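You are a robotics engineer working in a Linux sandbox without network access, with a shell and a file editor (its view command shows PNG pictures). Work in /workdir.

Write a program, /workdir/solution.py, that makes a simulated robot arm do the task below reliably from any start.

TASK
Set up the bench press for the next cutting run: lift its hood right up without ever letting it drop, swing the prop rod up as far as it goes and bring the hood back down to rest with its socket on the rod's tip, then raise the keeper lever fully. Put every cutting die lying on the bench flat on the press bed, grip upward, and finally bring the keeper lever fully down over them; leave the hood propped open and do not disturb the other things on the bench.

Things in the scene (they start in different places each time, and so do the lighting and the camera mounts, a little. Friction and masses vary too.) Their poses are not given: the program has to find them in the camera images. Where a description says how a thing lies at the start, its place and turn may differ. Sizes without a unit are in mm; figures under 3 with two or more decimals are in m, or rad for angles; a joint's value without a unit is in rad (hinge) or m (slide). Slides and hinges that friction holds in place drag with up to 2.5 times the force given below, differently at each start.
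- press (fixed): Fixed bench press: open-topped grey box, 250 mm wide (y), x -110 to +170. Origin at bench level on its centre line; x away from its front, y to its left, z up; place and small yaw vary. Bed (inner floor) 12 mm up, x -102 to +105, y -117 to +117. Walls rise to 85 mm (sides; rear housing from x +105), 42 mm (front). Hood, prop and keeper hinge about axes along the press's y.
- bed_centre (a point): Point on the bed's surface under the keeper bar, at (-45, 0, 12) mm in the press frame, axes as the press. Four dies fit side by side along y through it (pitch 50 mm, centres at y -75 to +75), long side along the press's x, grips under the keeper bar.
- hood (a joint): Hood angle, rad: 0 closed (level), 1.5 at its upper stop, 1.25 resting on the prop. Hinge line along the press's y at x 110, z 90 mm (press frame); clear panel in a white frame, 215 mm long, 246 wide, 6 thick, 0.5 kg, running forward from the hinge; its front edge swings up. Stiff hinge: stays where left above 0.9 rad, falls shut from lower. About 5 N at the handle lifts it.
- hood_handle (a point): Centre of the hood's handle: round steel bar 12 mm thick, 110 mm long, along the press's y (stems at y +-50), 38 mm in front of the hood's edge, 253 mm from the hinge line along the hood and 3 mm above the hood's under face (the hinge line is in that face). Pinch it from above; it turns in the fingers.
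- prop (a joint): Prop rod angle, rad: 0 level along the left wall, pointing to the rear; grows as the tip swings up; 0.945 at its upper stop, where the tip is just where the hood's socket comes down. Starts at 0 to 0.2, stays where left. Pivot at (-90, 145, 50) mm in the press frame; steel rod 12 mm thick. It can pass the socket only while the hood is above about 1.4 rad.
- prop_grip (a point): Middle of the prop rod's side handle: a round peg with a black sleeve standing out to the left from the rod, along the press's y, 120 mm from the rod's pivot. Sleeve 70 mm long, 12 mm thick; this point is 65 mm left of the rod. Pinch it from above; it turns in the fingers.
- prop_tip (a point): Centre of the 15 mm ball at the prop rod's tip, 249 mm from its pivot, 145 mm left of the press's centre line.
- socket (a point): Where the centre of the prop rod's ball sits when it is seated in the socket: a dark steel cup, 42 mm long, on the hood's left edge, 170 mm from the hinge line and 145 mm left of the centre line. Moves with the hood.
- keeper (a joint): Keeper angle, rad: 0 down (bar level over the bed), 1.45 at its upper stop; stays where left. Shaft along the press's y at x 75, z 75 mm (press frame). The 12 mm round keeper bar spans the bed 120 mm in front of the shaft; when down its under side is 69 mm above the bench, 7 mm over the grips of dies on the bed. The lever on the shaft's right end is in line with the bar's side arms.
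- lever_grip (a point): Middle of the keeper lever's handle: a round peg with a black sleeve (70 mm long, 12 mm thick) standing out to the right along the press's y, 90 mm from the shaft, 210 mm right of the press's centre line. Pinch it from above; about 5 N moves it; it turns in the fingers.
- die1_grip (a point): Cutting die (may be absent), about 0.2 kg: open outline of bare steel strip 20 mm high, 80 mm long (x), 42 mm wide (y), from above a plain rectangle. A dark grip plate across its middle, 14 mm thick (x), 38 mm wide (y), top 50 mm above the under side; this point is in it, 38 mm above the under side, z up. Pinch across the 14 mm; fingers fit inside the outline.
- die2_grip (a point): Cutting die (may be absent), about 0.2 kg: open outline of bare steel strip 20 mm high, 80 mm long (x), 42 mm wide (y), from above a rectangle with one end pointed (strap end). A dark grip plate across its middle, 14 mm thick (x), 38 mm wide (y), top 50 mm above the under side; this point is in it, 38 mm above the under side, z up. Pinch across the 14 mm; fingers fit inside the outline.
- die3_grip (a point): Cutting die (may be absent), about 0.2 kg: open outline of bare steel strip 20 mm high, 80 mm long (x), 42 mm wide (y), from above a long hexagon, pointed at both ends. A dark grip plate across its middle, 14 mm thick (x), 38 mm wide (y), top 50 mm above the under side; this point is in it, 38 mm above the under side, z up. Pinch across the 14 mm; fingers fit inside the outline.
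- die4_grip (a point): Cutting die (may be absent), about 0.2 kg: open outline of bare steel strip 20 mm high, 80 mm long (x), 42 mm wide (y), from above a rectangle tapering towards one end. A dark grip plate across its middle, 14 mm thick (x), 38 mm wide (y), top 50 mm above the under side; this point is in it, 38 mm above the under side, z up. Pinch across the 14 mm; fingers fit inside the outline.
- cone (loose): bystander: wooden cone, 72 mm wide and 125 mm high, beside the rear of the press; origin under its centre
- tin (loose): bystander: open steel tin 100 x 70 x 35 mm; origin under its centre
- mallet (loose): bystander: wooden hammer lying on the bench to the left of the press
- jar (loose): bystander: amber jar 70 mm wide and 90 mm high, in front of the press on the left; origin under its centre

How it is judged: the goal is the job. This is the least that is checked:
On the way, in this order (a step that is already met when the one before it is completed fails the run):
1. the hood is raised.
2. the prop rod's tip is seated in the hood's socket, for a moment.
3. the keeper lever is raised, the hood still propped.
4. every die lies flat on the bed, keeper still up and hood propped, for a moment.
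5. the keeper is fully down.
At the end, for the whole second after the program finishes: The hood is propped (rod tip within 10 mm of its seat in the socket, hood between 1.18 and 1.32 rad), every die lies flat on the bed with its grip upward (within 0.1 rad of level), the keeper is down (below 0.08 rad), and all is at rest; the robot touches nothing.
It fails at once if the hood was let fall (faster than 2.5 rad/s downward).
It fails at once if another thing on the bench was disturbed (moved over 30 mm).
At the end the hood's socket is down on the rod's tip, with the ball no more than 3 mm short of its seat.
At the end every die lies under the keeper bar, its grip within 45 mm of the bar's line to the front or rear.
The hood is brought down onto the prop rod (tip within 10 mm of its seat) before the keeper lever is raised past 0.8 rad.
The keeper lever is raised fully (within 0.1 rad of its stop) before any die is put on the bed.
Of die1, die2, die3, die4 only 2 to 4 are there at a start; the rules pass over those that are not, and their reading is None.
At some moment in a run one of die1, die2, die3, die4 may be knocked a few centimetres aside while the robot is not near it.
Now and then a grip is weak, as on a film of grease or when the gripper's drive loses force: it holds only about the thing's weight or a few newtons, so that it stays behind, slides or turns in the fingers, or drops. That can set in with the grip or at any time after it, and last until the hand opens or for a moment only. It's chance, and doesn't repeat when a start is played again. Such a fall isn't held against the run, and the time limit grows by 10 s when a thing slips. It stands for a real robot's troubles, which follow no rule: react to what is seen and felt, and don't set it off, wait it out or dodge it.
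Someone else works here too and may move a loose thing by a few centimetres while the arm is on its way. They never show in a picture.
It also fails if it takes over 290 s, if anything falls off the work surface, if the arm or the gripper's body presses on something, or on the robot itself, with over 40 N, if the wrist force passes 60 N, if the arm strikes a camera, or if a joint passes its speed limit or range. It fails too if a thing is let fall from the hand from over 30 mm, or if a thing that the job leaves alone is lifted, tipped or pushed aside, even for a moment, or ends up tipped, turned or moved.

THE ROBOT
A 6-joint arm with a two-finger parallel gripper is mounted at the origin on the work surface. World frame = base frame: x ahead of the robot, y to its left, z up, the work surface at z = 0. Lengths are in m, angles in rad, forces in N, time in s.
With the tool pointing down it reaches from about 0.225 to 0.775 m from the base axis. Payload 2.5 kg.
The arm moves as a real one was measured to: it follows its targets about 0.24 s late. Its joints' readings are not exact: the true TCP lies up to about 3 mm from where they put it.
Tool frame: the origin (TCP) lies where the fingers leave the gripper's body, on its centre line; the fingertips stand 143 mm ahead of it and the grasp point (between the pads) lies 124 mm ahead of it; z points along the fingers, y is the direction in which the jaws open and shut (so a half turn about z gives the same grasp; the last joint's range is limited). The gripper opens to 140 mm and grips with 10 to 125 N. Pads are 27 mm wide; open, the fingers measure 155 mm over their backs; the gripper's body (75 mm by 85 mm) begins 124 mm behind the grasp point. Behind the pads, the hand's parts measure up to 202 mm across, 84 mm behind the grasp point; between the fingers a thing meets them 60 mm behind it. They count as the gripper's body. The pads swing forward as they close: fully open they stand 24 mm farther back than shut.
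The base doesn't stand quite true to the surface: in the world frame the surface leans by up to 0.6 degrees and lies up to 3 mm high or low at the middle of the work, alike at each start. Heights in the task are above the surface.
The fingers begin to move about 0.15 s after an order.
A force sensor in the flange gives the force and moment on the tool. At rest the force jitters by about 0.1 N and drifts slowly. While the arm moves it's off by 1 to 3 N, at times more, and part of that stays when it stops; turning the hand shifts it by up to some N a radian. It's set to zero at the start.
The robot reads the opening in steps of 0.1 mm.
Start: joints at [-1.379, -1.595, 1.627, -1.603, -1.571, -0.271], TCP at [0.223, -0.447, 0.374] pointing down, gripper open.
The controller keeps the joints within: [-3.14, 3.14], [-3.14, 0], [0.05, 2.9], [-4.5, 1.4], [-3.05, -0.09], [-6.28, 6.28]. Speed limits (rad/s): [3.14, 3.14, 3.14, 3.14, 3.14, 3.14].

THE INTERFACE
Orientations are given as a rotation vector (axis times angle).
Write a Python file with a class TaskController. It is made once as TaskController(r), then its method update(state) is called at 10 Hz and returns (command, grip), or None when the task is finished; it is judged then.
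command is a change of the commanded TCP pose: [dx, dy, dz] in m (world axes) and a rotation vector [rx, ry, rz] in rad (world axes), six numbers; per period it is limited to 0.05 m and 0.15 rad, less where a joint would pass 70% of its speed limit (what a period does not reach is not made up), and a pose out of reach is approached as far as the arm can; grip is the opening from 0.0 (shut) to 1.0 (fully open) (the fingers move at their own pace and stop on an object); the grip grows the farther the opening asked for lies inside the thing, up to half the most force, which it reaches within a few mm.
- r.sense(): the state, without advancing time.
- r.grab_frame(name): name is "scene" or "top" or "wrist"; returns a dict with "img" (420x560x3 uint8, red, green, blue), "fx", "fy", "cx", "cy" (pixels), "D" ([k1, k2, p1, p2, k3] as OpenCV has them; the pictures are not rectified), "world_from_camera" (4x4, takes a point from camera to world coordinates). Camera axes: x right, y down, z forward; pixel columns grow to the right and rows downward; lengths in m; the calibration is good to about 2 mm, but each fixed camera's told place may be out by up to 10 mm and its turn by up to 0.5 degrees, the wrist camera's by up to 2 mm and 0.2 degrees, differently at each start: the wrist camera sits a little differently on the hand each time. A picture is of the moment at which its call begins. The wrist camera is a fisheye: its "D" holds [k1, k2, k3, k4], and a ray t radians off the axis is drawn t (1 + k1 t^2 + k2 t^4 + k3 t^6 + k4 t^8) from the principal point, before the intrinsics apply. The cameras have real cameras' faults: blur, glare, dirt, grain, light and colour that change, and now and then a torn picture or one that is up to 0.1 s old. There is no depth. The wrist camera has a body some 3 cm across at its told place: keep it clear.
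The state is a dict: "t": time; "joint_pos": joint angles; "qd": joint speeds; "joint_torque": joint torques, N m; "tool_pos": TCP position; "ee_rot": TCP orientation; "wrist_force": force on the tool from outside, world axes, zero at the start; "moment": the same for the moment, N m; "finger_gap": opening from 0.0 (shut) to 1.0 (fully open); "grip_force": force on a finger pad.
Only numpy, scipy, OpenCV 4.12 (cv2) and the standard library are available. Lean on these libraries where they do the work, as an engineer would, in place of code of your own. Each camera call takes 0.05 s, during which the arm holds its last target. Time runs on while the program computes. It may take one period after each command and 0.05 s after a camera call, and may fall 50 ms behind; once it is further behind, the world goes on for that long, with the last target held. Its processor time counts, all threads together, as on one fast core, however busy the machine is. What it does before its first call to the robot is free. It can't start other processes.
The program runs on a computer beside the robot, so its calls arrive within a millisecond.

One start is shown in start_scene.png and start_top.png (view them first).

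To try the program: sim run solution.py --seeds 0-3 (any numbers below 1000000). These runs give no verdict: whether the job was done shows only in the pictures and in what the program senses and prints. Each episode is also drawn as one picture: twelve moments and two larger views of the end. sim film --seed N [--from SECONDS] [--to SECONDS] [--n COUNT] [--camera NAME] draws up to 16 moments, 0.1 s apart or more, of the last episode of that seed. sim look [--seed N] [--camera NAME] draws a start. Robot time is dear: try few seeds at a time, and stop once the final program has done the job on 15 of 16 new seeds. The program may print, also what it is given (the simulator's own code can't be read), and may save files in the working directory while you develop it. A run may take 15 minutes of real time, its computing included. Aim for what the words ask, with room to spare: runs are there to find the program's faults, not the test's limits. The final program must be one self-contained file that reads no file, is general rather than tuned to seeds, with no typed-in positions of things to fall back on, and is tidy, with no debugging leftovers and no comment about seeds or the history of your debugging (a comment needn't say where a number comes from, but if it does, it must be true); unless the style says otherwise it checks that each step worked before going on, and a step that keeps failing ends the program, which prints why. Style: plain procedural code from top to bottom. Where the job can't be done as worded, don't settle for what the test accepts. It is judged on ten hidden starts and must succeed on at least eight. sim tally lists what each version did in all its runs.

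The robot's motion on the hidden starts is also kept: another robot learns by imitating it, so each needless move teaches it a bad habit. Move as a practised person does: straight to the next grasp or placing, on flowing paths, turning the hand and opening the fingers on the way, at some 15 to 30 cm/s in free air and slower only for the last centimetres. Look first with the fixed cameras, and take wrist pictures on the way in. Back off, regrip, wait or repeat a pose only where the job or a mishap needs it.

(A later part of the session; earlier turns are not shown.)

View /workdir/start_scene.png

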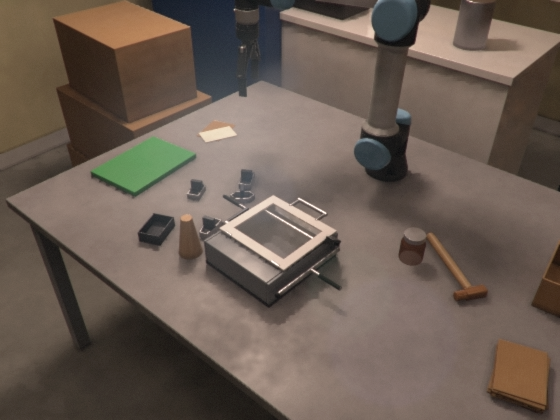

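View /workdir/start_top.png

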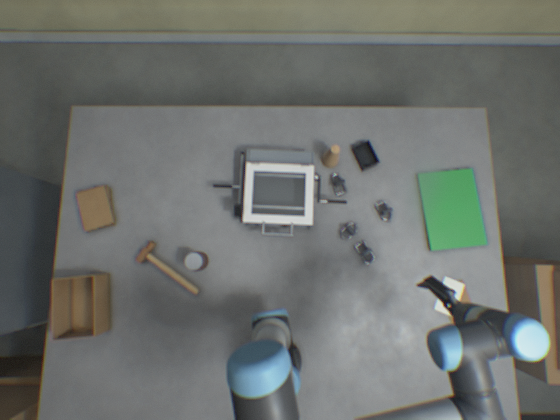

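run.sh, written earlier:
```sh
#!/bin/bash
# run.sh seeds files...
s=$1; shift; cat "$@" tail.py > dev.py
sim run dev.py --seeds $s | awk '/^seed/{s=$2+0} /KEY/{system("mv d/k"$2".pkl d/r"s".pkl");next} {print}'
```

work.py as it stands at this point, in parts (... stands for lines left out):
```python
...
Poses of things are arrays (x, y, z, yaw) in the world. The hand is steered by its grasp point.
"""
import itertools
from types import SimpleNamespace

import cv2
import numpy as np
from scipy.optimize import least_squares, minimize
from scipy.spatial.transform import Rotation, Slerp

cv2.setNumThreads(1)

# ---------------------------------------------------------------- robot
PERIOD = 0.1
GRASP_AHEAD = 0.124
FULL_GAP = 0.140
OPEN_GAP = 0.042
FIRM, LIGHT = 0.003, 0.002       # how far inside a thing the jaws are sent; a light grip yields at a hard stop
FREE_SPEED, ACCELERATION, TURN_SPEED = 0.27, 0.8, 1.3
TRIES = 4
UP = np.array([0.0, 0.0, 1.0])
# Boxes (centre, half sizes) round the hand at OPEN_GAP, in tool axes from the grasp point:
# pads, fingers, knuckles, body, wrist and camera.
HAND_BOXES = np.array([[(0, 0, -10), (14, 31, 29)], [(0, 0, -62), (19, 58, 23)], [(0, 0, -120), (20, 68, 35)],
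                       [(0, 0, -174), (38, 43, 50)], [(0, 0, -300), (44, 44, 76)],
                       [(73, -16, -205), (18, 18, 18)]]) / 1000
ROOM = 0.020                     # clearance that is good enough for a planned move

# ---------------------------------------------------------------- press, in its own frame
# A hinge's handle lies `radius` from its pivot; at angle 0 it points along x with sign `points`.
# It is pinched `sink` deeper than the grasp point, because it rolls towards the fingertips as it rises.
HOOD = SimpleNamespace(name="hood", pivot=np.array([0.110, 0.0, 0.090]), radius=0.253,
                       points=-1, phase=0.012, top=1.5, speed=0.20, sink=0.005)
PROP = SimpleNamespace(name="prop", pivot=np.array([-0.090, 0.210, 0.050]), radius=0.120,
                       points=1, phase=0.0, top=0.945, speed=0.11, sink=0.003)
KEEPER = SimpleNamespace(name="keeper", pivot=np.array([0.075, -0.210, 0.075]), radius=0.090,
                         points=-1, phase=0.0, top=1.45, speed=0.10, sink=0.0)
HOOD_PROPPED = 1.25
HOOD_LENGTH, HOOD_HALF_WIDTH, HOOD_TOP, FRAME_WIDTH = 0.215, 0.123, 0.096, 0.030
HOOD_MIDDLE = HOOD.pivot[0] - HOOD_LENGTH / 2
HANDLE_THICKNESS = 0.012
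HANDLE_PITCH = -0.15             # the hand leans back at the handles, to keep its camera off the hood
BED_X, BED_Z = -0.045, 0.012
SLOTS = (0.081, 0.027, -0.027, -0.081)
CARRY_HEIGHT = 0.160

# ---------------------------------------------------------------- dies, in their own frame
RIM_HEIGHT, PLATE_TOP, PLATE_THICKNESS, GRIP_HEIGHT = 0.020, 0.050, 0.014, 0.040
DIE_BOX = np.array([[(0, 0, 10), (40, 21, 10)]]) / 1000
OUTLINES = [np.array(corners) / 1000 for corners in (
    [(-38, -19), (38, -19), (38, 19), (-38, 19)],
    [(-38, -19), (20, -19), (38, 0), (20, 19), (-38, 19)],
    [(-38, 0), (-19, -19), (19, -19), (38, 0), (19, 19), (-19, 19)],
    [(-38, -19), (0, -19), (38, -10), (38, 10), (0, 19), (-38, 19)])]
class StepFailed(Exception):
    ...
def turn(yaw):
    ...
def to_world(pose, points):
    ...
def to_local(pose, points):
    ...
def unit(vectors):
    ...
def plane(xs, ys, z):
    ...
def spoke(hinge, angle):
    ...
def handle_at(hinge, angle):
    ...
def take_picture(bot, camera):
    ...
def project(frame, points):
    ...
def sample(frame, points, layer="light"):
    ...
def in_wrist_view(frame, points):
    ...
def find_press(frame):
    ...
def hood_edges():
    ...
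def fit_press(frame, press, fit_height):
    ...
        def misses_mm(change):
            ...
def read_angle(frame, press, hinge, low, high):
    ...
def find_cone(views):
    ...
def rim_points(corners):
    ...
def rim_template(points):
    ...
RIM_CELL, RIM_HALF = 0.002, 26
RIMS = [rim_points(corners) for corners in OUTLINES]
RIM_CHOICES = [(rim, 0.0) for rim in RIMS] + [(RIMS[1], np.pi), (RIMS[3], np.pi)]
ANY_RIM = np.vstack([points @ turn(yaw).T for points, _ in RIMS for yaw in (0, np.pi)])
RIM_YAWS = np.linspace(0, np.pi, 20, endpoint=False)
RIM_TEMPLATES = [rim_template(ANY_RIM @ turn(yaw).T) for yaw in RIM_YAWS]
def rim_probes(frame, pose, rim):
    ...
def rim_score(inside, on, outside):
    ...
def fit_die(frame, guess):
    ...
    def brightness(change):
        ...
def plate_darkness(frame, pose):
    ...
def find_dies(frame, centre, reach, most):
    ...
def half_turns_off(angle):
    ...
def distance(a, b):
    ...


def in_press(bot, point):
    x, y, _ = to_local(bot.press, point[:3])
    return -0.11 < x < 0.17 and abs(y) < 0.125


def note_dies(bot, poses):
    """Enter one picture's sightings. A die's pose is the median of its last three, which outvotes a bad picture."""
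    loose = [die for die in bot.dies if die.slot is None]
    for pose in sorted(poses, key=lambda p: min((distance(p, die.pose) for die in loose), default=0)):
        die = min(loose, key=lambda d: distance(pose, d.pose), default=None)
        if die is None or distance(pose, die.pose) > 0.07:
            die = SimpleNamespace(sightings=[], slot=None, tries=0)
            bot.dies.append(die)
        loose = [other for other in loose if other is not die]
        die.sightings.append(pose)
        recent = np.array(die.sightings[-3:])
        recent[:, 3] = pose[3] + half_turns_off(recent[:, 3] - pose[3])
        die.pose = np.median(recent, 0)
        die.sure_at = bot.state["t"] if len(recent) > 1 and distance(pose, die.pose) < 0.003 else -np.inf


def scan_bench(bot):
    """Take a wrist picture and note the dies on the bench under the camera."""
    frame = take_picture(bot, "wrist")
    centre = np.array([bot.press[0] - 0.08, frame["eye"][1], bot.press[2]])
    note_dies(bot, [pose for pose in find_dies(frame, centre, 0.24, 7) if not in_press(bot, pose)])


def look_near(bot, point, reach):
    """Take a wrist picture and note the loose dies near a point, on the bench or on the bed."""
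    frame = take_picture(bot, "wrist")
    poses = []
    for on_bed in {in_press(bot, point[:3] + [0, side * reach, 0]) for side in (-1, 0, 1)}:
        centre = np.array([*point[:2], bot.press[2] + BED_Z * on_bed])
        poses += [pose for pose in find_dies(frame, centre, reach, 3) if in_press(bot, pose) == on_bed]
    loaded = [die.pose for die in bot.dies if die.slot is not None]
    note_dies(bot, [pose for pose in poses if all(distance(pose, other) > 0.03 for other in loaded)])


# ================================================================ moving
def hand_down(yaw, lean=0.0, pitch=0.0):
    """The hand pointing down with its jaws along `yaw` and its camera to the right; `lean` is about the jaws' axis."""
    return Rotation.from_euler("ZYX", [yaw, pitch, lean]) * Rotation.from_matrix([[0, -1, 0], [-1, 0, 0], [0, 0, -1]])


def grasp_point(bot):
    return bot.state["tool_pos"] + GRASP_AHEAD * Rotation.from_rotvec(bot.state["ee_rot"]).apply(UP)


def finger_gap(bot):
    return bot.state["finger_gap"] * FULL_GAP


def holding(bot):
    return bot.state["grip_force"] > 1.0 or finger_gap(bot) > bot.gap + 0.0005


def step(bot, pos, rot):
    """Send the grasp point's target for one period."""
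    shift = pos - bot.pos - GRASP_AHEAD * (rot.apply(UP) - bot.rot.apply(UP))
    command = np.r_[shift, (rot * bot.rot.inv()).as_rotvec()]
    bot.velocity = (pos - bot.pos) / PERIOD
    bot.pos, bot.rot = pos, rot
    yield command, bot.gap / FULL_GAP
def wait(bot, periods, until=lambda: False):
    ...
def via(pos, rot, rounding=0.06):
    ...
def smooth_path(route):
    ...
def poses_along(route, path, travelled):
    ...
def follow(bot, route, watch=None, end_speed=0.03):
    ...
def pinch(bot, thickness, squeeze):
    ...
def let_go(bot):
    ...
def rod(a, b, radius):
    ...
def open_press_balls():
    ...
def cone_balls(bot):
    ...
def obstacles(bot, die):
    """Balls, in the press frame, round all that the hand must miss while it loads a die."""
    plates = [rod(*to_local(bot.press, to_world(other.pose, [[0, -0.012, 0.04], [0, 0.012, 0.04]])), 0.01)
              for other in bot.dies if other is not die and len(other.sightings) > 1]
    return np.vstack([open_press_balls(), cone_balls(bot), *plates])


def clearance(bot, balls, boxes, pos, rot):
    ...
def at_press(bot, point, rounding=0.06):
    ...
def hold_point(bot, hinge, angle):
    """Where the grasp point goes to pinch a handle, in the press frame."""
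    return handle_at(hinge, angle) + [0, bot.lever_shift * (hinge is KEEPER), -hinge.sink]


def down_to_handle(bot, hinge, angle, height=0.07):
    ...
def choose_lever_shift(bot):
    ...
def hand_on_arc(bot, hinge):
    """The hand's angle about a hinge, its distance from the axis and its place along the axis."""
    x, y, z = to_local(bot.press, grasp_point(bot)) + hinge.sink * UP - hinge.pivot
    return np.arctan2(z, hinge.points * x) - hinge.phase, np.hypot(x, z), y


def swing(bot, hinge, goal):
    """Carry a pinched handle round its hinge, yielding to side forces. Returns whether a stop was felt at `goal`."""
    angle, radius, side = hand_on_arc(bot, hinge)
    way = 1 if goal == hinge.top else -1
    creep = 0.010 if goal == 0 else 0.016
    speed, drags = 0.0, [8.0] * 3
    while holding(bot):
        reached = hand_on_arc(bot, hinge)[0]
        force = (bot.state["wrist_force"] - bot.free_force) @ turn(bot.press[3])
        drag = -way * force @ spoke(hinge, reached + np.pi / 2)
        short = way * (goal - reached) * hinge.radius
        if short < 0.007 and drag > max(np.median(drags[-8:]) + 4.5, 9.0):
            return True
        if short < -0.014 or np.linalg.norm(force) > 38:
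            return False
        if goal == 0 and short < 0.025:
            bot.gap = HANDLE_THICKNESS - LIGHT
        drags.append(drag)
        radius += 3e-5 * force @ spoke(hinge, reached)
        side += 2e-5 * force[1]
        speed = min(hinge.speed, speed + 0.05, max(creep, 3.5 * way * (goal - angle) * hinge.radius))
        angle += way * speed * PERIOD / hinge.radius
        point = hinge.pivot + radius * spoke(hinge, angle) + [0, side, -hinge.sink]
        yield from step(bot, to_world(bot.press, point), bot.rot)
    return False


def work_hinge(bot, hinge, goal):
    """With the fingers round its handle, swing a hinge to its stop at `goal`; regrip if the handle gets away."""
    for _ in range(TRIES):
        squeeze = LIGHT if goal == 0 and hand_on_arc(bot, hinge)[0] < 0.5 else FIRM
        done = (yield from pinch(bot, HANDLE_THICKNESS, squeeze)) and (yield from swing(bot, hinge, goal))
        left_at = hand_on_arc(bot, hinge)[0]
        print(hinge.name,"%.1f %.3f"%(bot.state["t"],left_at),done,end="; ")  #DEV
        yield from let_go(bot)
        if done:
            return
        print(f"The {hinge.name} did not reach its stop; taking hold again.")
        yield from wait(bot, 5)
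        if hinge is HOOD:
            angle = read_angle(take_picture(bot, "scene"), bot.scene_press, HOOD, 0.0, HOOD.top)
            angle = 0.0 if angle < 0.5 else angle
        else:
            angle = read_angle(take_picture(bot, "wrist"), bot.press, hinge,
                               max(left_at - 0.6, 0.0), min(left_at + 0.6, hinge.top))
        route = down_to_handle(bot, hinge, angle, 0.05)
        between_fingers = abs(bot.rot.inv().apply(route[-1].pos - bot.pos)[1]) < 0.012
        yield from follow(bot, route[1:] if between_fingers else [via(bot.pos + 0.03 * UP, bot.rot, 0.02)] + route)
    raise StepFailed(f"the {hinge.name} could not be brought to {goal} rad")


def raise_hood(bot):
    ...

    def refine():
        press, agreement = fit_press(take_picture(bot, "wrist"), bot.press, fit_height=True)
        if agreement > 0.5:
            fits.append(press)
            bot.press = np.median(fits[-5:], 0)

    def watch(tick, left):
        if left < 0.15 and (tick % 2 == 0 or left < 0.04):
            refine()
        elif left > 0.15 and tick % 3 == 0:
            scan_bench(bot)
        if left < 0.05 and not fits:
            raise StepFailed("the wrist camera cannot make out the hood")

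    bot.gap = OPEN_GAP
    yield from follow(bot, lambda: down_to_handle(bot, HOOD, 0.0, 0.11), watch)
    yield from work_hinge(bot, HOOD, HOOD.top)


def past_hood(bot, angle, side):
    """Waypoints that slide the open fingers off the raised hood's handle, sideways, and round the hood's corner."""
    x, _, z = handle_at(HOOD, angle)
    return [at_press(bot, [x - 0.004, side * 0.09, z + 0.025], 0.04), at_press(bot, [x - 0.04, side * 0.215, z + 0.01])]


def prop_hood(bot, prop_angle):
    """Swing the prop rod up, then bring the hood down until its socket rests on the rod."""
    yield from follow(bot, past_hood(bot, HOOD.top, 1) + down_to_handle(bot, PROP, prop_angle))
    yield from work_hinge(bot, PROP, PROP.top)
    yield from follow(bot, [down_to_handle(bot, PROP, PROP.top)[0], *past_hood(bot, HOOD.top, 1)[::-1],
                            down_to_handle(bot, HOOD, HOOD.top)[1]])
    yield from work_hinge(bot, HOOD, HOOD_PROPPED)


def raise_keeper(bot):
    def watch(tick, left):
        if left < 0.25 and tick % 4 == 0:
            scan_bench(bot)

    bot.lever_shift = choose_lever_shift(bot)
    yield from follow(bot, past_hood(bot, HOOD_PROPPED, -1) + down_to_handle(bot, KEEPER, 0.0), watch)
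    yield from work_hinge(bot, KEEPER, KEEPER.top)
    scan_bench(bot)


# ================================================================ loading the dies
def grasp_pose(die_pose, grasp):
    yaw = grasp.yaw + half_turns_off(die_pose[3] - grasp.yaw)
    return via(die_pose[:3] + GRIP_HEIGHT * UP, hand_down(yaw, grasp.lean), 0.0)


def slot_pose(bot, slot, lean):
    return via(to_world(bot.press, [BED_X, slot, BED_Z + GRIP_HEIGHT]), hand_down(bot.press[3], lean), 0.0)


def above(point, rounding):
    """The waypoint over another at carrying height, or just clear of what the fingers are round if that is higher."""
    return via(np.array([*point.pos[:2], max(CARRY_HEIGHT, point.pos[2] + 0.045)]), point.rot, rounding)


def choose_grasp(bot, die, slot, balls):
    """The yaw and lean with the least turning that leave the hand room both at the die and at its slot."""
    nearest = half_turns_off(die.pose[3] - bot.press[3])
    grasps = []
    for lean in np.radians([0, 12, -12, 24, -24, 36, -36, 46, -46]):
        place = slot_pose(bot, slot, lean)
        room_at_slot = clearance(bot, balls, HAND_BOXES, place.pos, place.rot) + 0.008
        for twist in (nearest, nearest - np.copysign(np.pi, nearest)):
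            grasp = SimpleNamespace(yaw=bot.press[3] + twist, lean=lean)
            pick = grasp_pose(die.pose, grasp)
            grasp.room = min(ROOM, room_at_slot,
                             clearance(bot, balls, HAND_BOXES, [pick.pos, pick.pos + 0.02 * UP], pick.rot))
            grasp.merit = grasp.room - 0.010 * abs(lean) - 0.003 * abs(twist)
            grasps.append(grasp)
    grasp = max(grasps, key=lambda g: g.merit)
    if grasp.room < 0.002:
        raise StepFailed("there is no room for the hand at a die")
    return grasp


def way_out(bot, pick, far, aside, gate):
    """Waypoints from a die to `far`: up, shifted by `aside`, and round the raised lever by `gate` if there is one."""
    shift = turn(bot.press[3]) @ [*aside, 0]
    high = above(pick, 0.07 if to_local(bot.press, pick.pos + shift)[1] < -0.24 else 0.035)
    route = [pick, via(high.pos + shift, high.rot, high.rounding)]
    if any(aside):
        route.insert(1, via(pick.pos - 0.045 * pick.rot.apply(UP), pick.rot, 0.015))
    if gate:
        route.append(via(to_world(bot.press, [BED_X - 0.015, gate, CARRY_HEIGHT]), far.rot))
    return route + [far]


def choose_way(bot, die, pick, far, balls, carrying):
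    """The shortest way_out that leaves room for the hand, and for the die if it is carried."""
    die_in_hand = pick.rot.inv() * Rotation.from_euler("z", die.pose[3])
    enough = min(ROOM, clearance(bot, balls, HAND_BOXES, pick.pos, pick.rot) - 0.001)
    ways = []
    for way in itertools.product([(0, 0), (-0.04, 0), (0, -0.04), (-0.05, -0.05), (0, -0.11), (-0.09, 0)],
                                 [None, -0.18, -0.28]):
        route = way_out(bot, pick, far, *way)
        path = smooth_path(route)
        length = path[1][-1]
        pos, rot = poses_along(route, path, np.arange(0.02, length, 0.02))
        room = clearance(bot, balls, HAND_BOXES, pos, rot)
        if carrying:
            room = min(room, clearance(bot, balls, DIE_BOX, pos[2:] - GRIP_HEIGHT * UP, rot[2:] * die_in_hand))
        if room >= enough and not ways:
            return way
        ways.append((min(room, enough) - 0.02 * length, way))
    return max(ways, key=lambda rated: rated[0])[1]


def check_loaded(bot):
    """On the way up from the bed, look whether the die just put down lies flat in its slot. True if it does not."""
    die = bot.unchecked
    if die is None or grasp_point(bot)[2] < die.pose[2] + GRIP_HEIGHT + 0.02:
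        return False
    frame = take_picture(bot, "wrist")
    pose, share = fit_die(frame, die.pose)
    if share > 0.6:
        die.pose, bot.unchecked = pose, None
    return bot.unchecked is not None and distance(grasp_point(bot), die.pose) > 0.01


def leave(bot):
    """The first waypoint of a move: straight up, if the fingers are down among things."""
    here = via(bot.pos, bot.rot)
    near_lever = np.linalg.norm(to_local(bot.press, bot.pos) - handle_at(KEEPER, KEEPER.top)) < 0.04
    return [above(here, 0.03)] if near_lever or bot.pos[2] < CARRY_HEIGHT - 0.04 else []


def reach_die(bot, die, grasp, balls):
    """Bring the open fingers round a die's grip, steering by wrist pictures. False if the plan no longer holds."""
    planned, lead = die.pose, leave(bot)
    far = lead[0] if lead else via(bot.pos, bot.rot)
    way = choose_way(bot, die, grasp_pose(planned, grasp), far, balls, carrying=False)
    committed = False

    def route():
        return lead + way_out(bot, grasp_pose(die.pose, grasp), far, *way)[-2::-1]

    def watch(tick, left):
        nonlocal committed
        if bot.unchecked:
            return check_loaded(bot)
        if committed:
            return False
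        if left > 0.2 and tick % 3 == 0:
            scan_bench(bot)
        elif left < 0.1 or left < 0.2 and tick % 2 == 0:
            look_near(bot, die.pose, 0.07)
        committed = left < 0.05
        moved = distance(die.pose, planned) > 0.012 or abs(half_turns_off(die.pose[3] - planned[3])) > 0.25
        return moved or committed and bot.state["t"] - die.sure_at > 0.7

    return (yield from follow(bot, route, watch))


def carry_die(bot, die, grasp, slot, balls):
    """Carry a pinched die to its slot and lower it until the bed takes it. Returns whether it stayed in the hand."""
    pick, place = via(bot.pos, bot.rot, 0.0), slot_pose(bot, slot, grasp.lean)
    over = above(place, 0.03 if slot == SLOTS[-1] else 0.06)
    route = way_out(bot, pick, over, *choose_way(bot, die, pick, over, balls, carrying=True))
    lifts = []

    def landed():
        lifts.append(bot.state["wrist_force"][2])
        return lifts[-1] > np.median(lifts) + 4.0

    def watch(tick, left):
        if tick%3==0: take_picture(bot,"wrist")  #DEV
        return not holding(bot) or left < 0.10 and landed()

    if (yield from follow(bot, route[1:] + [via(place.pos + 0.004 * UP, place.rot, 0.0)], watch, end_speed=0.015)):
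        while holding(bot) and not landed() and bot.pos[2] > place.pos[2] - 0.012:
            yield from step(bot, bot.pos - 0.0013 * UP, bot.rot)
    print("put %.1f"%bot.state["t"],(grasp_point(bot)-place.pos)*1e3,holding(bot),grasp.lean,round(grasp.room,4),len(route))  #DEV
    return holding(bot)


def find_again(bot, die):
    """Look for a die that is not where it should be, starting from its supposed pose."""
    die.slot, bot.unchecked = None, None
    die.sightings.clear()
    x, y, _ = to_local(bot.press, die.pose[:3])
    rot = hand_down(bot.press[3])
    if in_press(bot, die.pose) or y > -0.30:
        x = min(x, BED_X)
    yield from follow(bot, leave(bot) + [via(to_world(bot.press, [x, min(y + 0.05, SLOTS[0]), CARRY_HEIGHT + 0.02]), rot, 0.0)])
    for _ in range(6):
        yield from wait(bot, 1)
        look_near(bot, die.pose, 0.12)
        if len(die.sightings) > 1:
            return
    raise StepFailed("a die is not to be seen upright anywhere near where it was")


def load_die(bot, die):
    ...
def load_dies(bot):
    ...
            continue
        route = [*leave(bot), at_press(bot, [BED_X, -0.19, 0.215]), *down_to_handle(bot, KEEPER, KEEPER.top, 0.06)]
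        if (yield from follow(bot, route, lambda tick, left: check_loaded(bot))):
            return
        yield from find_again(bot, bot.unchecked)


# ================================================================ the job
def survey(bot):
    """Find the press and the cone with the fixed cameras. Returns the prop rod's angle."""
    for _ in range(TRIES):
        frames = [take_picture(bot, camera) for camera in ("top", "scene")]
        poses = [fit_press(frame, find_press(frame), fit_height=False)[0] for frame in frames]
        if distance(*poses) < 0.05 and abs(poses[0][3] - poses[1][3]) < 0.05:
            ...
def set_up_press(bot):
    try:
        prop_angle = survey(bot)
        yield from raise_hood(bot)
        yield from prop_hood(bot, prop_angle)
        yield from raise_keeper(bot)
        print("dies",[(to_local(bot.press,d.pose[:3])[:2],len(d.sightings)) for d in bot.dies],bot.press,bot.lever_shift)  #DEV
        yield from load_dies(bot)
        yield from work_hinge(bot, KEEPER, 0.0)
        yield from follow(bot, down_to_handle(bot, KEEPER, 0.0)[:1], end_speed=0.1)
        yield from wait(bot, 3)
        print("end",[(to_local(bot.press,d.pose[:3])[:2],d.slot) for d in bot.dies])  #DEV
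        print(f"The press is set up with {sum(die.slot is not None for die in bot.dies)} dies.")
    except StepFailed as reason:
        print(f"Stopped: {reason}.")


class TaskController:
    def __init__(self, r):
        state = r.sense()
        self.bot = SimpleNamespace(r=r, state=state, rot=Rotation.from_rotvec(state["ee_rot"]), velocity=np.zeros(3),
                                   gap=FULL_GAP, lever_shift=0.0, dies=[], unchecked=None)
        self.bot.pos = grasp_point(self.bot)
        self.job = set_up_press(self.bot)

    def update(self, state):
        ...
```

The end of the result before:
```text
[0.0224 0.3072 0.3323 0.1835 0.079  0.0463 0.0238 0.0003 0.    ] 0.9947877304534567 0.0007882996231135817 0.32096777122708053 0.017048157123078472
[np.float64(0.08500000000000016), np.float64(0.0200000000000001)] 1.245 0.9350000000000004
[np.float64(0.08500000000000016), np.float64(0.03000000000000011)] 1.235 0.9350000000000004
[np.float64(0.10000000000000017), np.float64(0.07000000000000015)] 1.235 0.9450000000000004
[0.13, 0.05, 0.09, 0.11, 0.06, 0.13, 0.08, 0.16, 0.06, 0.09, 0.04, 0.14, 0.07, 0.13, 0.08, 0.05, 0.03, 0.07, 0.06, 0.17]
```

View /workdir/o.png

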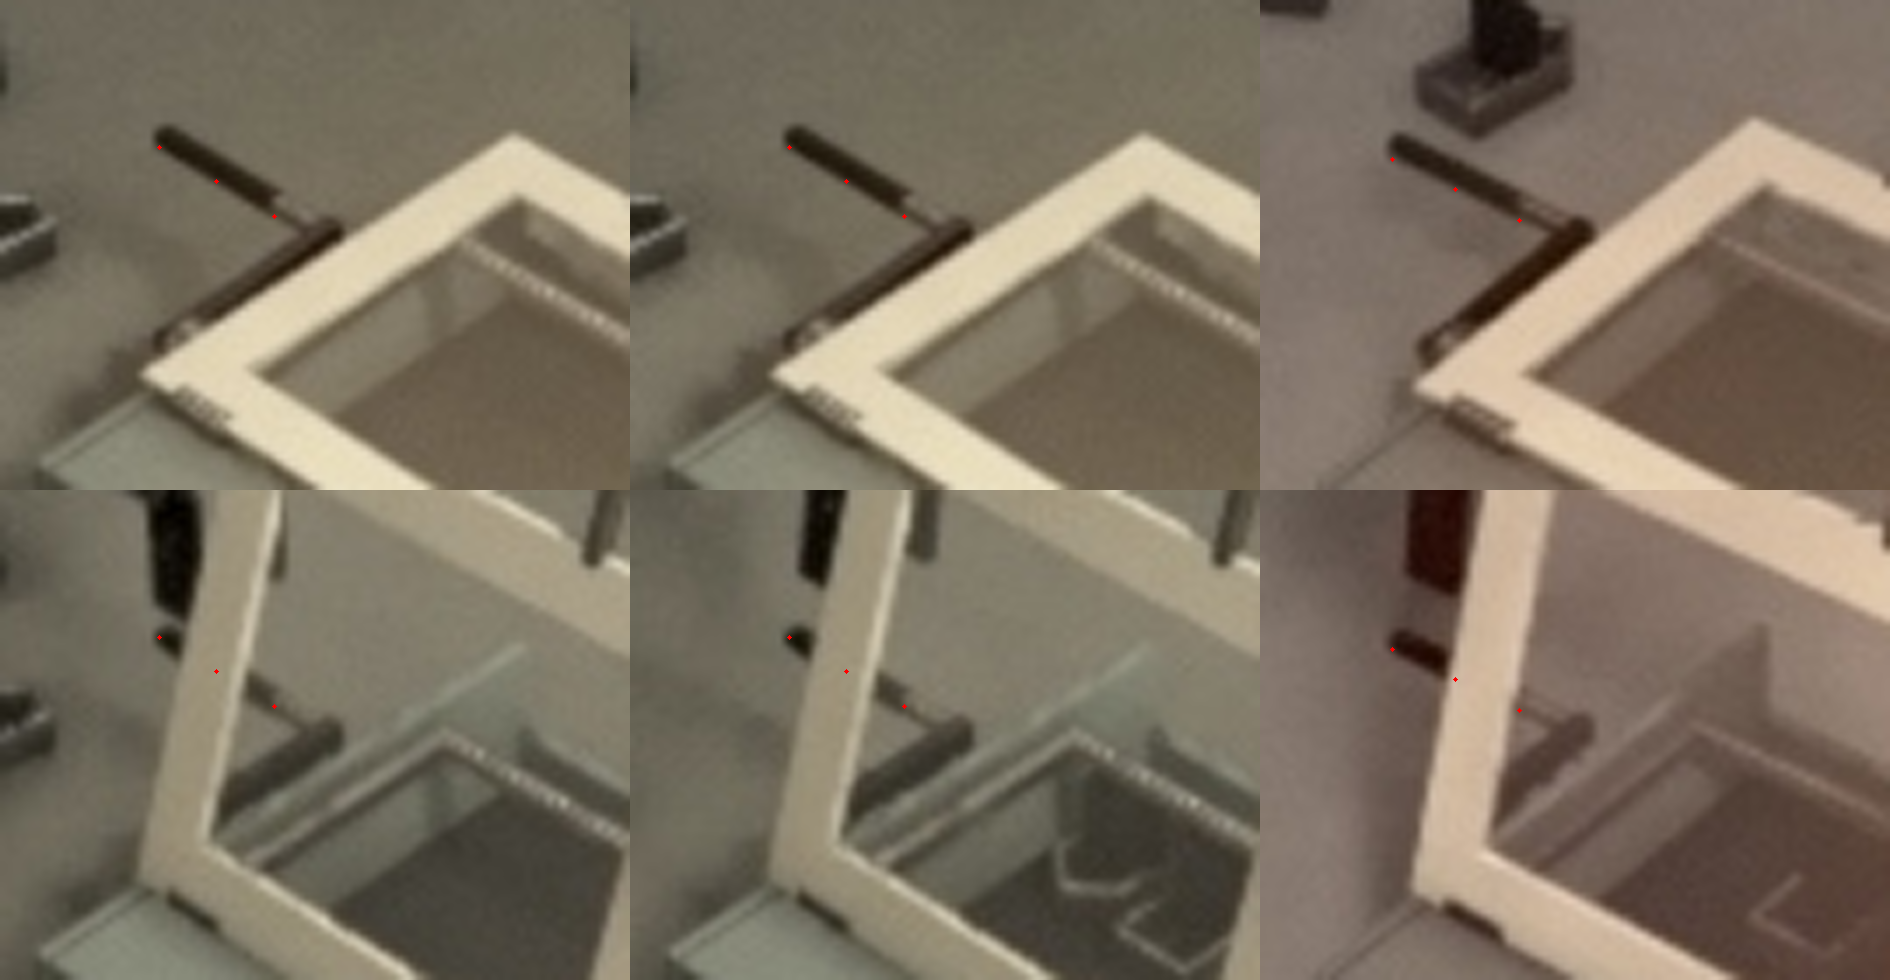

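```bash
cd /workdir; cat > ed.py <<'E'
s=open('work.py').read()
def rep(a,b):
    global s
    assert s.count(a)==1,(s.count(a),a)
    s=s.replace(a,b)
def span(a,b,new):
    global s
    i=s.index(a);j=s.index(b,i)
    s=s[:i]+new+s[j:]
def save():
    open('work.py','w').write(s)
    open('solution.py','w').write(''.join(l for l in s.splitlines(True) if '#DEV' not in l))
E
python3 - <<'E'
from ed import *
span('def note_dies','# ================================================================ moving','''def note_dies(bot, poses):
    """Enter one picture's sightings. A die's pose is the median of its last three, which outvotes a bad picture."""
    now = bot.state["t"]
    known = [die for die in bot.dies if die is not bot.held]
    jumps = np.array([[min(distance(pose, die.pose), LONGEST_JUMP) for die in known] for pose in poses])
    pairs = zip(*linear_sum_assignment(jumps.reshape(len(poses), len(known))))
    matches = {i: known[j] for i, j in pairs if jumps[i, j] < LONGEST_JUMP}
    for i, pose in enumerate(poses):
        if i not in matches:
            matches[i] = SimpleNamespace(sightings=[], slot=None, tries=0, found_at=now)
            bot.dies.append(matches[i])
        die = matches[i]
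        die.sightings.append(pose)
        recent = np.array(die.sightings[-3:])
        recent[:, 3] = pose[3] + half_turns_off(recent[:, 3] - pose[3])
        die.pose, die.seen_at = np.median(recent, 0), now


def known_dies(bot):
    return [die for die in bot.dies if len(die.sightings) > 1]


def just_confirmed(bot, die):
    """Whether a die was seen a moment ago, and where the pictures before had it."""
    return bot.state["t"] - die.seen_at < 0.7 and distance(die.sightings[-1], die.pose) < 0.004


def dies_on_bench(bot, frame, point, reach, most):
    centre = np.array([*point[:2], bot.press[2]])
    return [pose for pose in find_dies(frame, centre, reach, most) if not in_press(bot, pose)]


def dies_on_bed(bot, frame):
    return find_dies(frame, to_world(bot.press, [-0.01, 0, BED_Z]), 0.105, 5)


def scan_bench(bot):
    """Take a wrist picture and note the dies on the bench under the camera."""
    frame = take_picture(bot, "wrist")
    note_dies(bot, dies_on_bench(bot, frame, [bot.press[0] - 0.08, frame["eye"][1]], 0.25, 7))


def scan_bed(bot):
    note_dies(bot, dies_on_bed(bot, take_picture(bot, "wrist")))


def look_at(bot, die):
    if in_press(bot, die.pose):
        scan_bed(bot)
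    else:
        note_dies(bot, dies_on_bench(bot, take_picture(bot, "wrist"), die.pose, LONGEST_JUMP, 3))


''')
rep("least_squares, minimize","least_squares, linear_sum_assignment, minimize")
rep("DIE_BOX =","LONGEST_JUMP = 0.07              # a sighting farther than this from a die is of another die\nDIE_BOX =")
rep("(0.081, 0.027, -0.027, -0.081)","(-0.081, -0.027, 0.027, 0.081)  # filled from the right, so that the wrist camera passes over the loaded dies")
rep("HOOD_PROPPED = 1.25\n","HOOD_PROPPED = 1.25\nKEEPER_AT_START = 0.035          # the middle of the play that the closed hood leaves it\n")
rep("down_to_handle(bot, KEEPER, 0.0), watch","down_to_handle(bot, KEEPER, KEEPER_AT_START), watch")
rep("for other in bot.dies if other is not die and len(other.sightings) > 1]","for other in known_dies(bot) if other is not die]")
rep("+ [0, bot.lever_shift * (hinge is KEEPER), -hinge.sink]","+ [bot.felt_shift, bot.lever_shift * (hinge is KEEPER), -hinge.sink]")
rep("+ hinge.sink * UP - hinge.pivot","- hinge.pivot - [bot.felt_shift, 0, -hinge.sink]")
span('    angle, radius, side = hand_on_arc(bot, hinge)','def work_hinge','''    angle, _, side = hand_on_arc(bot, hinge)
    way = 1 if goal == hinge.top else -1
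    speed, drags = 0.0, [8.0] * 3
    while holding(bot):
        reached, radius, _ = hand_on_arc(bot, hinge)
        force = (bot.state["wrist_force"] - bot.free_force) @ turn(bot.press[3])
        drag = -way * force @ spoke(hinge, reached + np.pi / 2)
        short = way * (goal - reached) * hinge.radius
        if short < 0.007 and drag > max(np.median(drags[-8:]) + 4.5, 9.0):
            return True
        if short < -0.014 or np.linalg.norm(force) > 42 or abs(radius - hinge.radius) > 0.025:
            return False
        if goal == 0 and short < 0.025:
            bot.gap = HANDLE_THICKNESS - LIGHT
        drags.append(drag)
        speed = min(hinge.speed, speed + 0.04, max(CREEP, 3.5 * way * (goal - angle) * hinge.radius))
        angle += way * speed * PERIOD / hinge.radius
        # Aim at the radius the handle asks for, allowing for its rolling and for the lagging arm cutting the curve.
        radius += YIELD * force @ spoke(hinge, reached) + CURVE_CUT * speed ** 2 / radius
        radius += ROLLING * np.sin(angle) * max(angle - reached, 0)
        side += YIELD * force[1]
        point = hinge.pivot + radius * spoke(hinge, angle) + [bot.felt_shift, side, -hinge.sink]
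        yield from step(bot, to_world(bot.press, point), bot.rot)
    return False


''')
rep("TRIES = 4\n","CREEP = 0.012                    # speed when feeling for a stop\nYIELD = 3e-5                     # m per N of side force\nCURVE_CUT = 0.009                # m that the arm runs inside a curve, per m/s^2 of turning\nTRIES = 4\n")
rep("HANDLE_PITCH =","ROLLING = 0.005                  # m per rad that a rising handle rolls along the pads\nHANDLE_PITCH =")
rep('''        done = (yield from pinch(bot, HANDLE_THICKNESS, squeeze)) and (yield from swing(bot, hinge, goal))
''','''        gripped = yield from pinch(bot, HANDLE_THICKNESS, squeeze)
        if gripped and hinge is HOOD and hand_on_arc(bot, hinge)[0] < 0.1:
            # The closed hood's handle pulls the hand to where it really is; the other handles share that error.
            pull = grasp_point(bot) - bot.pos + YIELD * (bot.state["wrist_force"] - bot.free_force)
            bot.felt_shift += pull @ turn(bot.press[3])[:, 0]
        done = gripped and (yield from swing(bot, hinge, goal))
''')
rep("lever_shift=0.0, dies=[], unchecked=None","felt_shift=0.0, lever_shift=0.0, dies=[], held=None, loaded_at=0.0")
span('def choose_grasp','def way_out','''def free_slots(bot, die):
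    """The places along the keeper bar's line that are clear for a die, each slot eased a little if need be."""
    outlines = [to_local(bot.press, to_world(other.pose, RIMS[0][0]))
                for other in known_dies(bot) if other is not die and in_press(bot, other.pose)]

    def is_clear(y):
        return not any(np.all(np.abs(outline[:, :2] - [BED_X, y]) < [0.047, 0.028], 1).any() for outline in outlines)

    eased = [[slot + ease for ease in (0, 0.004, -0.004, 0.008, -0.008) if is_clear(slot + ease)] for slot in SLOTS]
    return [places[0] for places in eased if places]


def room_at_slot(bot, balls, slot, lean):
    place = slot_pose(bot, slot, lean)
    return clearance(bot, balls, HAND_BOXES, place.pos, place.rot)


def choose_grasp(bot, die, balls):
    """The yaw and lean with the least turning that leave the hand room both at the die and at a free slot."""
    nearest = half_turns_off(die.pose[3] - bot.press[3])
    slots = free_slots(bot, die)
    grasps = []
    for lean in np.radians([0, 12, -12, 24, -24, 36, -36, 46, -46]):
        if not any(room_at_slot(bot, balls, slot, lean) > ROOM_AT_SLOT for slot in slots):
            continue
        for twist in (nearest, nearest - np.copysign(np.pi, nearest)):
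            grasp = SimpleNamespace(yaw=bot.press[3] + twist, lean=lean)
            pick = grasp_pose(die.pose, grasp)
            room = min(ROOM, clearance(bot, balls, HAND_BOXES, [pick.pos, pick.pos + 0.02 * UP], pick.rot))
            grasp.room = room  #DEV
            if room > 0.002:
                grasps.append((room - 0.010 * abs(lean) - 0.003 * abs(twist), grasp))
    if not grasps:
        raise StepFailed("there is no room for the hand at a die or on the bed")
    return max(grasps, key=lambda rated: rated[0])[1]


''')
rep("ROOM = 0.020                     # clearance that is good enough for a planned move","ROOM, ROOM_AT_SLOT = 0.020, 0.007  # clearance wanted on a planned move, and the least allowed over the bed")
span('def check_loaded','def leave','''def check_bed(bot):
    """On the way out of the press, look at each loaded die again. Returns one that was passed unseen, if any."""
    def unseen():
        return [die for die in bot.dies if die.slot is not None and die.seen_at <= bot.loaded_at]

    _, y, z = to_local(bot.press, grasp_point(bot))
    if unseen() and z > BED_Z + GRIP_HEIGHT + 0.02:
        scan_bed(bot)
    return next((die for die in unseen() if to_local(bot.press, die.pose[:3])[1] > y + 0.02), None)


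''')
span('    def watch(tick, left):\n        nonlocal committed','# ================================================================ the job','''    def watch(tick, left):
        nonlocal committed
        if committed:
            return False
        if not in_press(bot, planned) and check_bed(bot):
            return True
        if left > 0.2 and tick % 3 == 0 and not in_press(bot, bot.pos):
            scan_bench(bot)
        elif left < 0.1 or left < 0.2 and tick % 2 == 0:
            look_at(bot, die)
        committed = left < 0.05
        moved = distance(die.pose, planned) > 0.012 or abs(half_turns_off(die.pose[3] - planned[3])) > 0.25
        return moved or committed and not just_confirmed(bot, die)

    return (yield from follow(bot, route, watch))


def set_down(bot, route, watch=None):
    """Carry the held die along a route and lower it at the end until it stands. Returns whether it got there."""
    place, lifts = route[-1], []

    def landed():
        return len(lifts) > 1 and lifts[-1] > np.median(lifts) + 4.0

    def feel(tick, left):
        if left < 0.1:
            lifts.append(bot.state["wrist_force"][2])
        return landed() or not holding(bot) or watch and watch(tick, left)

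    if (yield from follow(bot, route[:-1] + [via(place.pos + 0.003 * UP, place.rot, 0.0)], feel, CREEP)):
        while bot.pos[2] > place.pos[2] - 0.012 and holding(bot) and not landed():
            yield from step(bot, bot.pos - CREEP * PERIOD * UP, bot.rot)
            lifts.append(bot.state["wrist_force"][2])
        return holding(bot)
    return landed()


def carry_to_bed(bot, die, grasp, balls):
    """Carry the held die to the first free slot, looking at the loaded dies on the way. Returns the slot, or None."""
    def first_slot():
        return next((y for y in free_slots(bot, die) if room_at_slot(bot, balls, y, grasp.lean) > ROOM_AT_SLOT), None)

    def watch(tick, left):
        y = to_local(bot.press, grasp_point(bot))[1]
        if left > 0.02 and y > slot - 0.075 and slot > SLOTS[0] + 0.02:
            scan_bed(bot)
        elif tick % 4 == 0: take_picture(bot, "wrist")  #DEV
        return all(abs(free - slot) > 0.0045 for free in free_slots(bot, die))

    pick, slot = via(bot.pos, bot.rot, 0.0), first_slot()
    over = above(slot_pose(bot, slot, grasp.lean), 0.03 if slot < SLOTS[0] + 0.02 else 0.045)
    if in_press(bot, pick.pos) and distance(pick.pos, over.pos) < 0.06:
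        route = [via(np.array([*point.pos[:2], pick.pos[2] + 0.06]), point.rot, 0.02) for point in (pick, over)]
    else:
        route = way_out(bot, pick, over, *choose_way(bot, die, pick, over, balls, carrying=True))[1:]
    for _ in range(TRIES):
        if (yield from set_down(bot, route + [slot_pose(bot, slot, grasp.lean)], watch)):
            print("put %.1f"%bot.state["t"],slot,round((grasp_point(bot)-slot_pose(bot, slot, 0).pos)[2]*1e3,1),round(grasp.lean,2),round(grasp.room,4),len(route),end="; ")  #DEV
            return slot
        if not holding(bot):
            return None
        print("Another die has been knocked into the slot.")
        slot = first_slot()
        if slot is None:
            break
        route = [above(via(bot.pos, bot.rot), 0.03), above(slot_pose(bot, slot, grasp.lean), 0.03)]
    over = above(via(bot.pos, bot.rot), 0.03)
    yield from set_down(bot, way_out(bot, pick, over, *choose_way(bot, die, pick, over, balls, carrying=True))[::-1])
    return None


def find_again(bot, die):
    """Look from above for a die that is not where it was thought to be. Returns whether it was found."""
    bot.dies.remove(die)
    x, y, _ = to_local(bot.press, die.pose[:3])
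    viewpoint = [BED_X if y > -0.36 else x, min(y + 0.06, 0.1), CARRY_HEIGHT + 0.02]
    yield from follow(bot, leave(bot) + [via(to_world(bot.press, viewpoint), hand_down(bot.press[3]), 0.0)])
    for _ in range(6):
        yield from wait(bot, 1)
        frame = take_picture(bot, "wrist")
        note_dies(bot, dies_on_bed(bot, frame) + dies_on_bench(bot, frame, die.pose, 0.18, 5))
        for other in known_dies(bot):
            if other.found_at >= die.seen_at:
                other.tries = die.tries
                return True
    return False


def load_die(bot, die):
    """One try at putting a die in its place on the bed."""
    balls = obstacles(bot, die)
    grasp = choose_grasp(bot, die, balls)
    if not (yield from reach_die(bot, die, grasp, balls)):
        print("replan %.1f"%bot.state["t"],die.seen_at,np.array(die.sightings[-3:]).tolist().__len__(),just_confirmed(bot,die),end="; ")  #DEV
        for _ in range(3):
            if just_confirmed(bot, die) or check_bed(bot):
                return
            yield from wait(bot, 1)
            look_at(bot, die)
        if not just_confirmed(bot, die):
            yield from recover(bot, die)
        return
    bot.held = die
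    gripped = yield from pinch(bot, PLATE_THICKNESS, LIGHT)
    slot = (yield from carry_to_bed(bot, die, grasp, balls)) if gripped else None
    bot.held = None
    if slot is not None:
        die.slot, bot.loaded_at = slot, bot.state["t"]
        die.pose = np.r_[to_world(bot.press, [BED_X, slot, BED_Z]), bot.press[3]]
        die.sightings = [die.pose] * 2
    if gripped and holding(bot):
        yield from let_go(bot)
    else:
        print("%.1f"%bot.state["t"],gripped,to_local(bot.press,grasp_point(bot)))  #DEV
        print("A die got out of the fingers; looking for it.")
        bot.gap = OPEN_GAP
        die.pose = np.r_[grasp_point(bot)[:2], die.pose[2:]]
        yield from recover(bot, die)


def recover(bot, die):
    if not (yield from find_again(bot, die)):
        raise StepFailed("a die is not to be seen upright anywhere near where it was")


def next_die(bot):
    """The die to handle next: one out of place on the bed, else the nearest on the bench, else None."""
    def off_slot(die):
        x, y, _ = to_local(bot.press, die.pose[:3])
        return np.abs([x - BED_X, np.min(np.abs(np.subtract(SLOTS, y)))])

    on_bed = [die for die in known_dies(bot) if in_press(bot, die.pose)]
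    on_bench = [die for die in known_dies(bot) if not in_press(bot, die.pose)]
    for die in on_bed:
        if off_slot(die)[0] > 0.03:
            return die
    if on_bench and not free_slots(bot, None):
        return max(on_bed, key=lambda die: off_slot(die)[1] + 0.04 * abs(half_turns_off(die.pose[3] - bot.press[3])))
    return min(on_bench, key=lambda die: (die.tries == 0, distance(die.pose, bot.press)), default=None)


def load_dies(bot):
    """Put every die on the bed, and end with the fingers round the raised keeper lever."""
    if not known_dies(bot):
        raise StepFailed("no die was seen on the bench")
    to_lever = [at_press(bot, [BED_X, -0.19, 0.215]), *down_to_handle(bot, KEEPER, KEEPER.top, 0.06)]
    while True:
        die = next_die(bot)
        if die is None:
            if (yield from follow(bot, leave(bot) + to_lever, lambda tick, left: check_bed(bot) or next_die(bot))):
                return
        elif die.tries < 2 * TRIES:
            die.tries += 1
            yield from load_die(bot, die)
        else:
            raise StepFailed("a die could not be put in its place on the bed")
        missing = check_bed(bot)
        if missing:
            print("%.1f"%bot.state["t"],missing.slot)  #DEV
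            print("A loaded die was not seen in its slot; looking for it.")
            yield from recover(bot, missing)


''')
rep("    bot.dies.remove(die)\n","    bot.dies = [other for other in bot.dies if other is not die]\n")
rep('''        return [die for die in bot.dies if die.slot is not None and die.seen_at <= bot.loaded_at]
''','''        return [die for die in bot.dies if die.seen_at <= die.check_from]
''')
rep("slot=None, tries=0, found_at=now","tries=0, found_at=now, check_from=-np.inf")
rep('''        die.slot, bot.loaded_at = slot, bot.state["t"]
''','')
rep('''        die.sightings = [die.pose] * 2
''','''        die.sightings = [die.pose] * 2
        for other in known_dies(bot):
            if in_press(bot, other.pose) and to_local(bot.press, other.pose[:3])[1] < slot + 0.01:
                other.check_from = bot.state["t"]
''')
rep(", loaded_at=0.0","")
rep("missing.slot","to_local(bot.press,missing.pose[:3])")
rep("(to_local(bot.press,d.pose[:3])[:2],d.slot) for d in bot.dies]","((to_local(bot.press,d.pose[:3])[:2]*1e3).round().tolist(),len(d.sightings)) for d in bot.dies]")
rep("(to_local(bot.press,d.pose[:3])[:2],len(d.sightings)) for d in bot.dies],bot.press,bot.lever_shift","((to_local(bot.press,d.pose[:3])[:2]*1e3).round().tolist(),len(d.sightings)) for d in bot.dies],bot.press,bot.lever_shift,round(bot.felt_shift,4)")
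rep("{sum(die.slot is not None for die in bot.dies)}","{len(known_dies(bot))}")
save()
E
time ./run.sh 0-3 work.py
```

```text
seed 0: ran (47.7 s)
  peaks (forces smoothed over 0.04 s; joint_speed as a share of its limit): {'wrist_N': 35.83, 'joint_speed': 0.5}
  printed:
    hood 7.3 1.508 True; prop 12.3 0.946 True; hood 16.7 1.254 True; keeper 21.9 1.442 True; dies [([-138.0, -306.0], 10), ([-35.0, -389.0], 8), ([77.0, -321.0], 9), ([-30.0, -192.0], 5)] [ 0.5748  0.0307 -0.0004 -0.1131] 0.0 0.0026
    put 28.4 -0.081 0.2 0.0 0.015 3; put 35.9 -0.027 1.0 0.21 0.02 3; replan 37.0 29.7 3 False; put 43.9 0.027 -1.0 0.0 0.02 3; replan 45.0 29.7 3 False; 45.0 [-0.045  0.027  0.012]
    A loaded die was not seen in its slot; looking for it.
    Stopped: there is no room for the hand at a die or on the bed.
seed 1: ran (43.3 s)
  peaks (forces smoothed over 0.04 s; joint_speed as a share of its limit): {'wrist_N': 32.85, 'joint_speed': 0.49}
  printed:
    hood 7.3 1.508 True; prop 12.8 0.990 True; hood 17.1 1.254 True; keeper 22.6 1.464 True; dies [([-125.0, -460.0], 10), ([-286.0, -299.0], 6), ([-168.0, -213.0], 8), ([-27.0, -368.0], 7)] [ 0.6002  0.042  -0.0009  0.1002] 0.0 0.0001
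    26.4 True [-0.1686 -0.2129  0.0862]
    A die got out of the fingers; looking for it.
    put 33.6 -0.081 -0.4 0.0 0.02 4; put 41.6 -0.027 0.2 0.0 0.02 3; Stopped: there is no room for the hand at a die or on the bed.
seed 2: ran (67.05 s)
  peaks (forces smoothed over 0.04 s; joint_speed as a share of its limit): {'wrist_N': 41.82, 'joint_speed': 0.34}; upsets: ['die1 was moved 19 mm at 24.9 s', 'die4 knocked at 58.2 s']
  printed:
    hood 7.7 1.508 True; prop 13.1 0.990 True; hood 17.4 1.254 True; keeper 22.8 1.465 True; dies [([-36.0, -425.0], 11), ([94.0, -496.0], 10), ([-46.0, -575.0], 6), ([41.0, -320.0], 9)] [ 0.5439  0.1235 -0.0007 -0.1047] 0.0 0.0017
    put 29.5 -0.081 0.4 0.0 0.02 4; put 38.2 -0.027 -0.1 0.0 0.02 3; put 47.2 0.027 0.4 0.0 0.02 3; put 57.3 0.081 -0.3 0.0 0.02 3; 58.5 [-0.045  0.081  0.012]
    A loaded die was not seen in its slot; looking for it.
    keeper 64.6 -0.018 True; end [([-58.0, -25.0], 21), ([-45.0, 27.0], 16), ([-62.0, -69.0], 26), ([-50.0, 83.0], 2)]
    The press is set up with 4 dies.
seed 3: ran (64.05 s)
  peaks (forces smoothed over 0.04 s; joint_speed as a share of its limit): {'wrist_N': 31.22, 'joint_speed': 0.32}; upsets: ['die1 was moved 25 mm at 0.6 s', 'die4 knocked at 43.1 s']
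  printed:
    hood 7.5 1.509 True; prop 13.1 0.996 True; hood 17.4 1.254 True; keeper 22.8 1.468 True; dies [([-179.0, -423.0], 9), ([11.0, -398.0], 9), ([-155.0, -304.0], 9)] [0.5628 0.0994 0.0008 0.0112] 0.0 0.0006
    put 29.7 -0.081 -0.9 0.0 0.02 3; 34.1 True [ 0.0102 -0.3964  0.0751]
    A die got out of the fingers; looking for it.
    put 41.5 -0.027 0.2 0.0 0.02 4; Another die has been knocked into the slot.
    Another die has been knocked into the slot.
    Another die has been knocked into the slot.
    Another die has been knocked into the slot.
    put 62.4 0.027 0.2 0.0 0.006 2; Stopped: there is no room for the hand at a die or on the bed.
seed 0 drawn, picture: /workdir/pics/film_31_0.png
seed 1 drawn, picture: /workdir/pics/film_31_1.png
seed 2 drawn, picture: /workdir/pics/film_31_2.png
seed 3 drawn, picture: /workdir/pics/film_31_3.png
4 run

real	2m22.184s
user	0m0.072s
sys	0m0.023s
```

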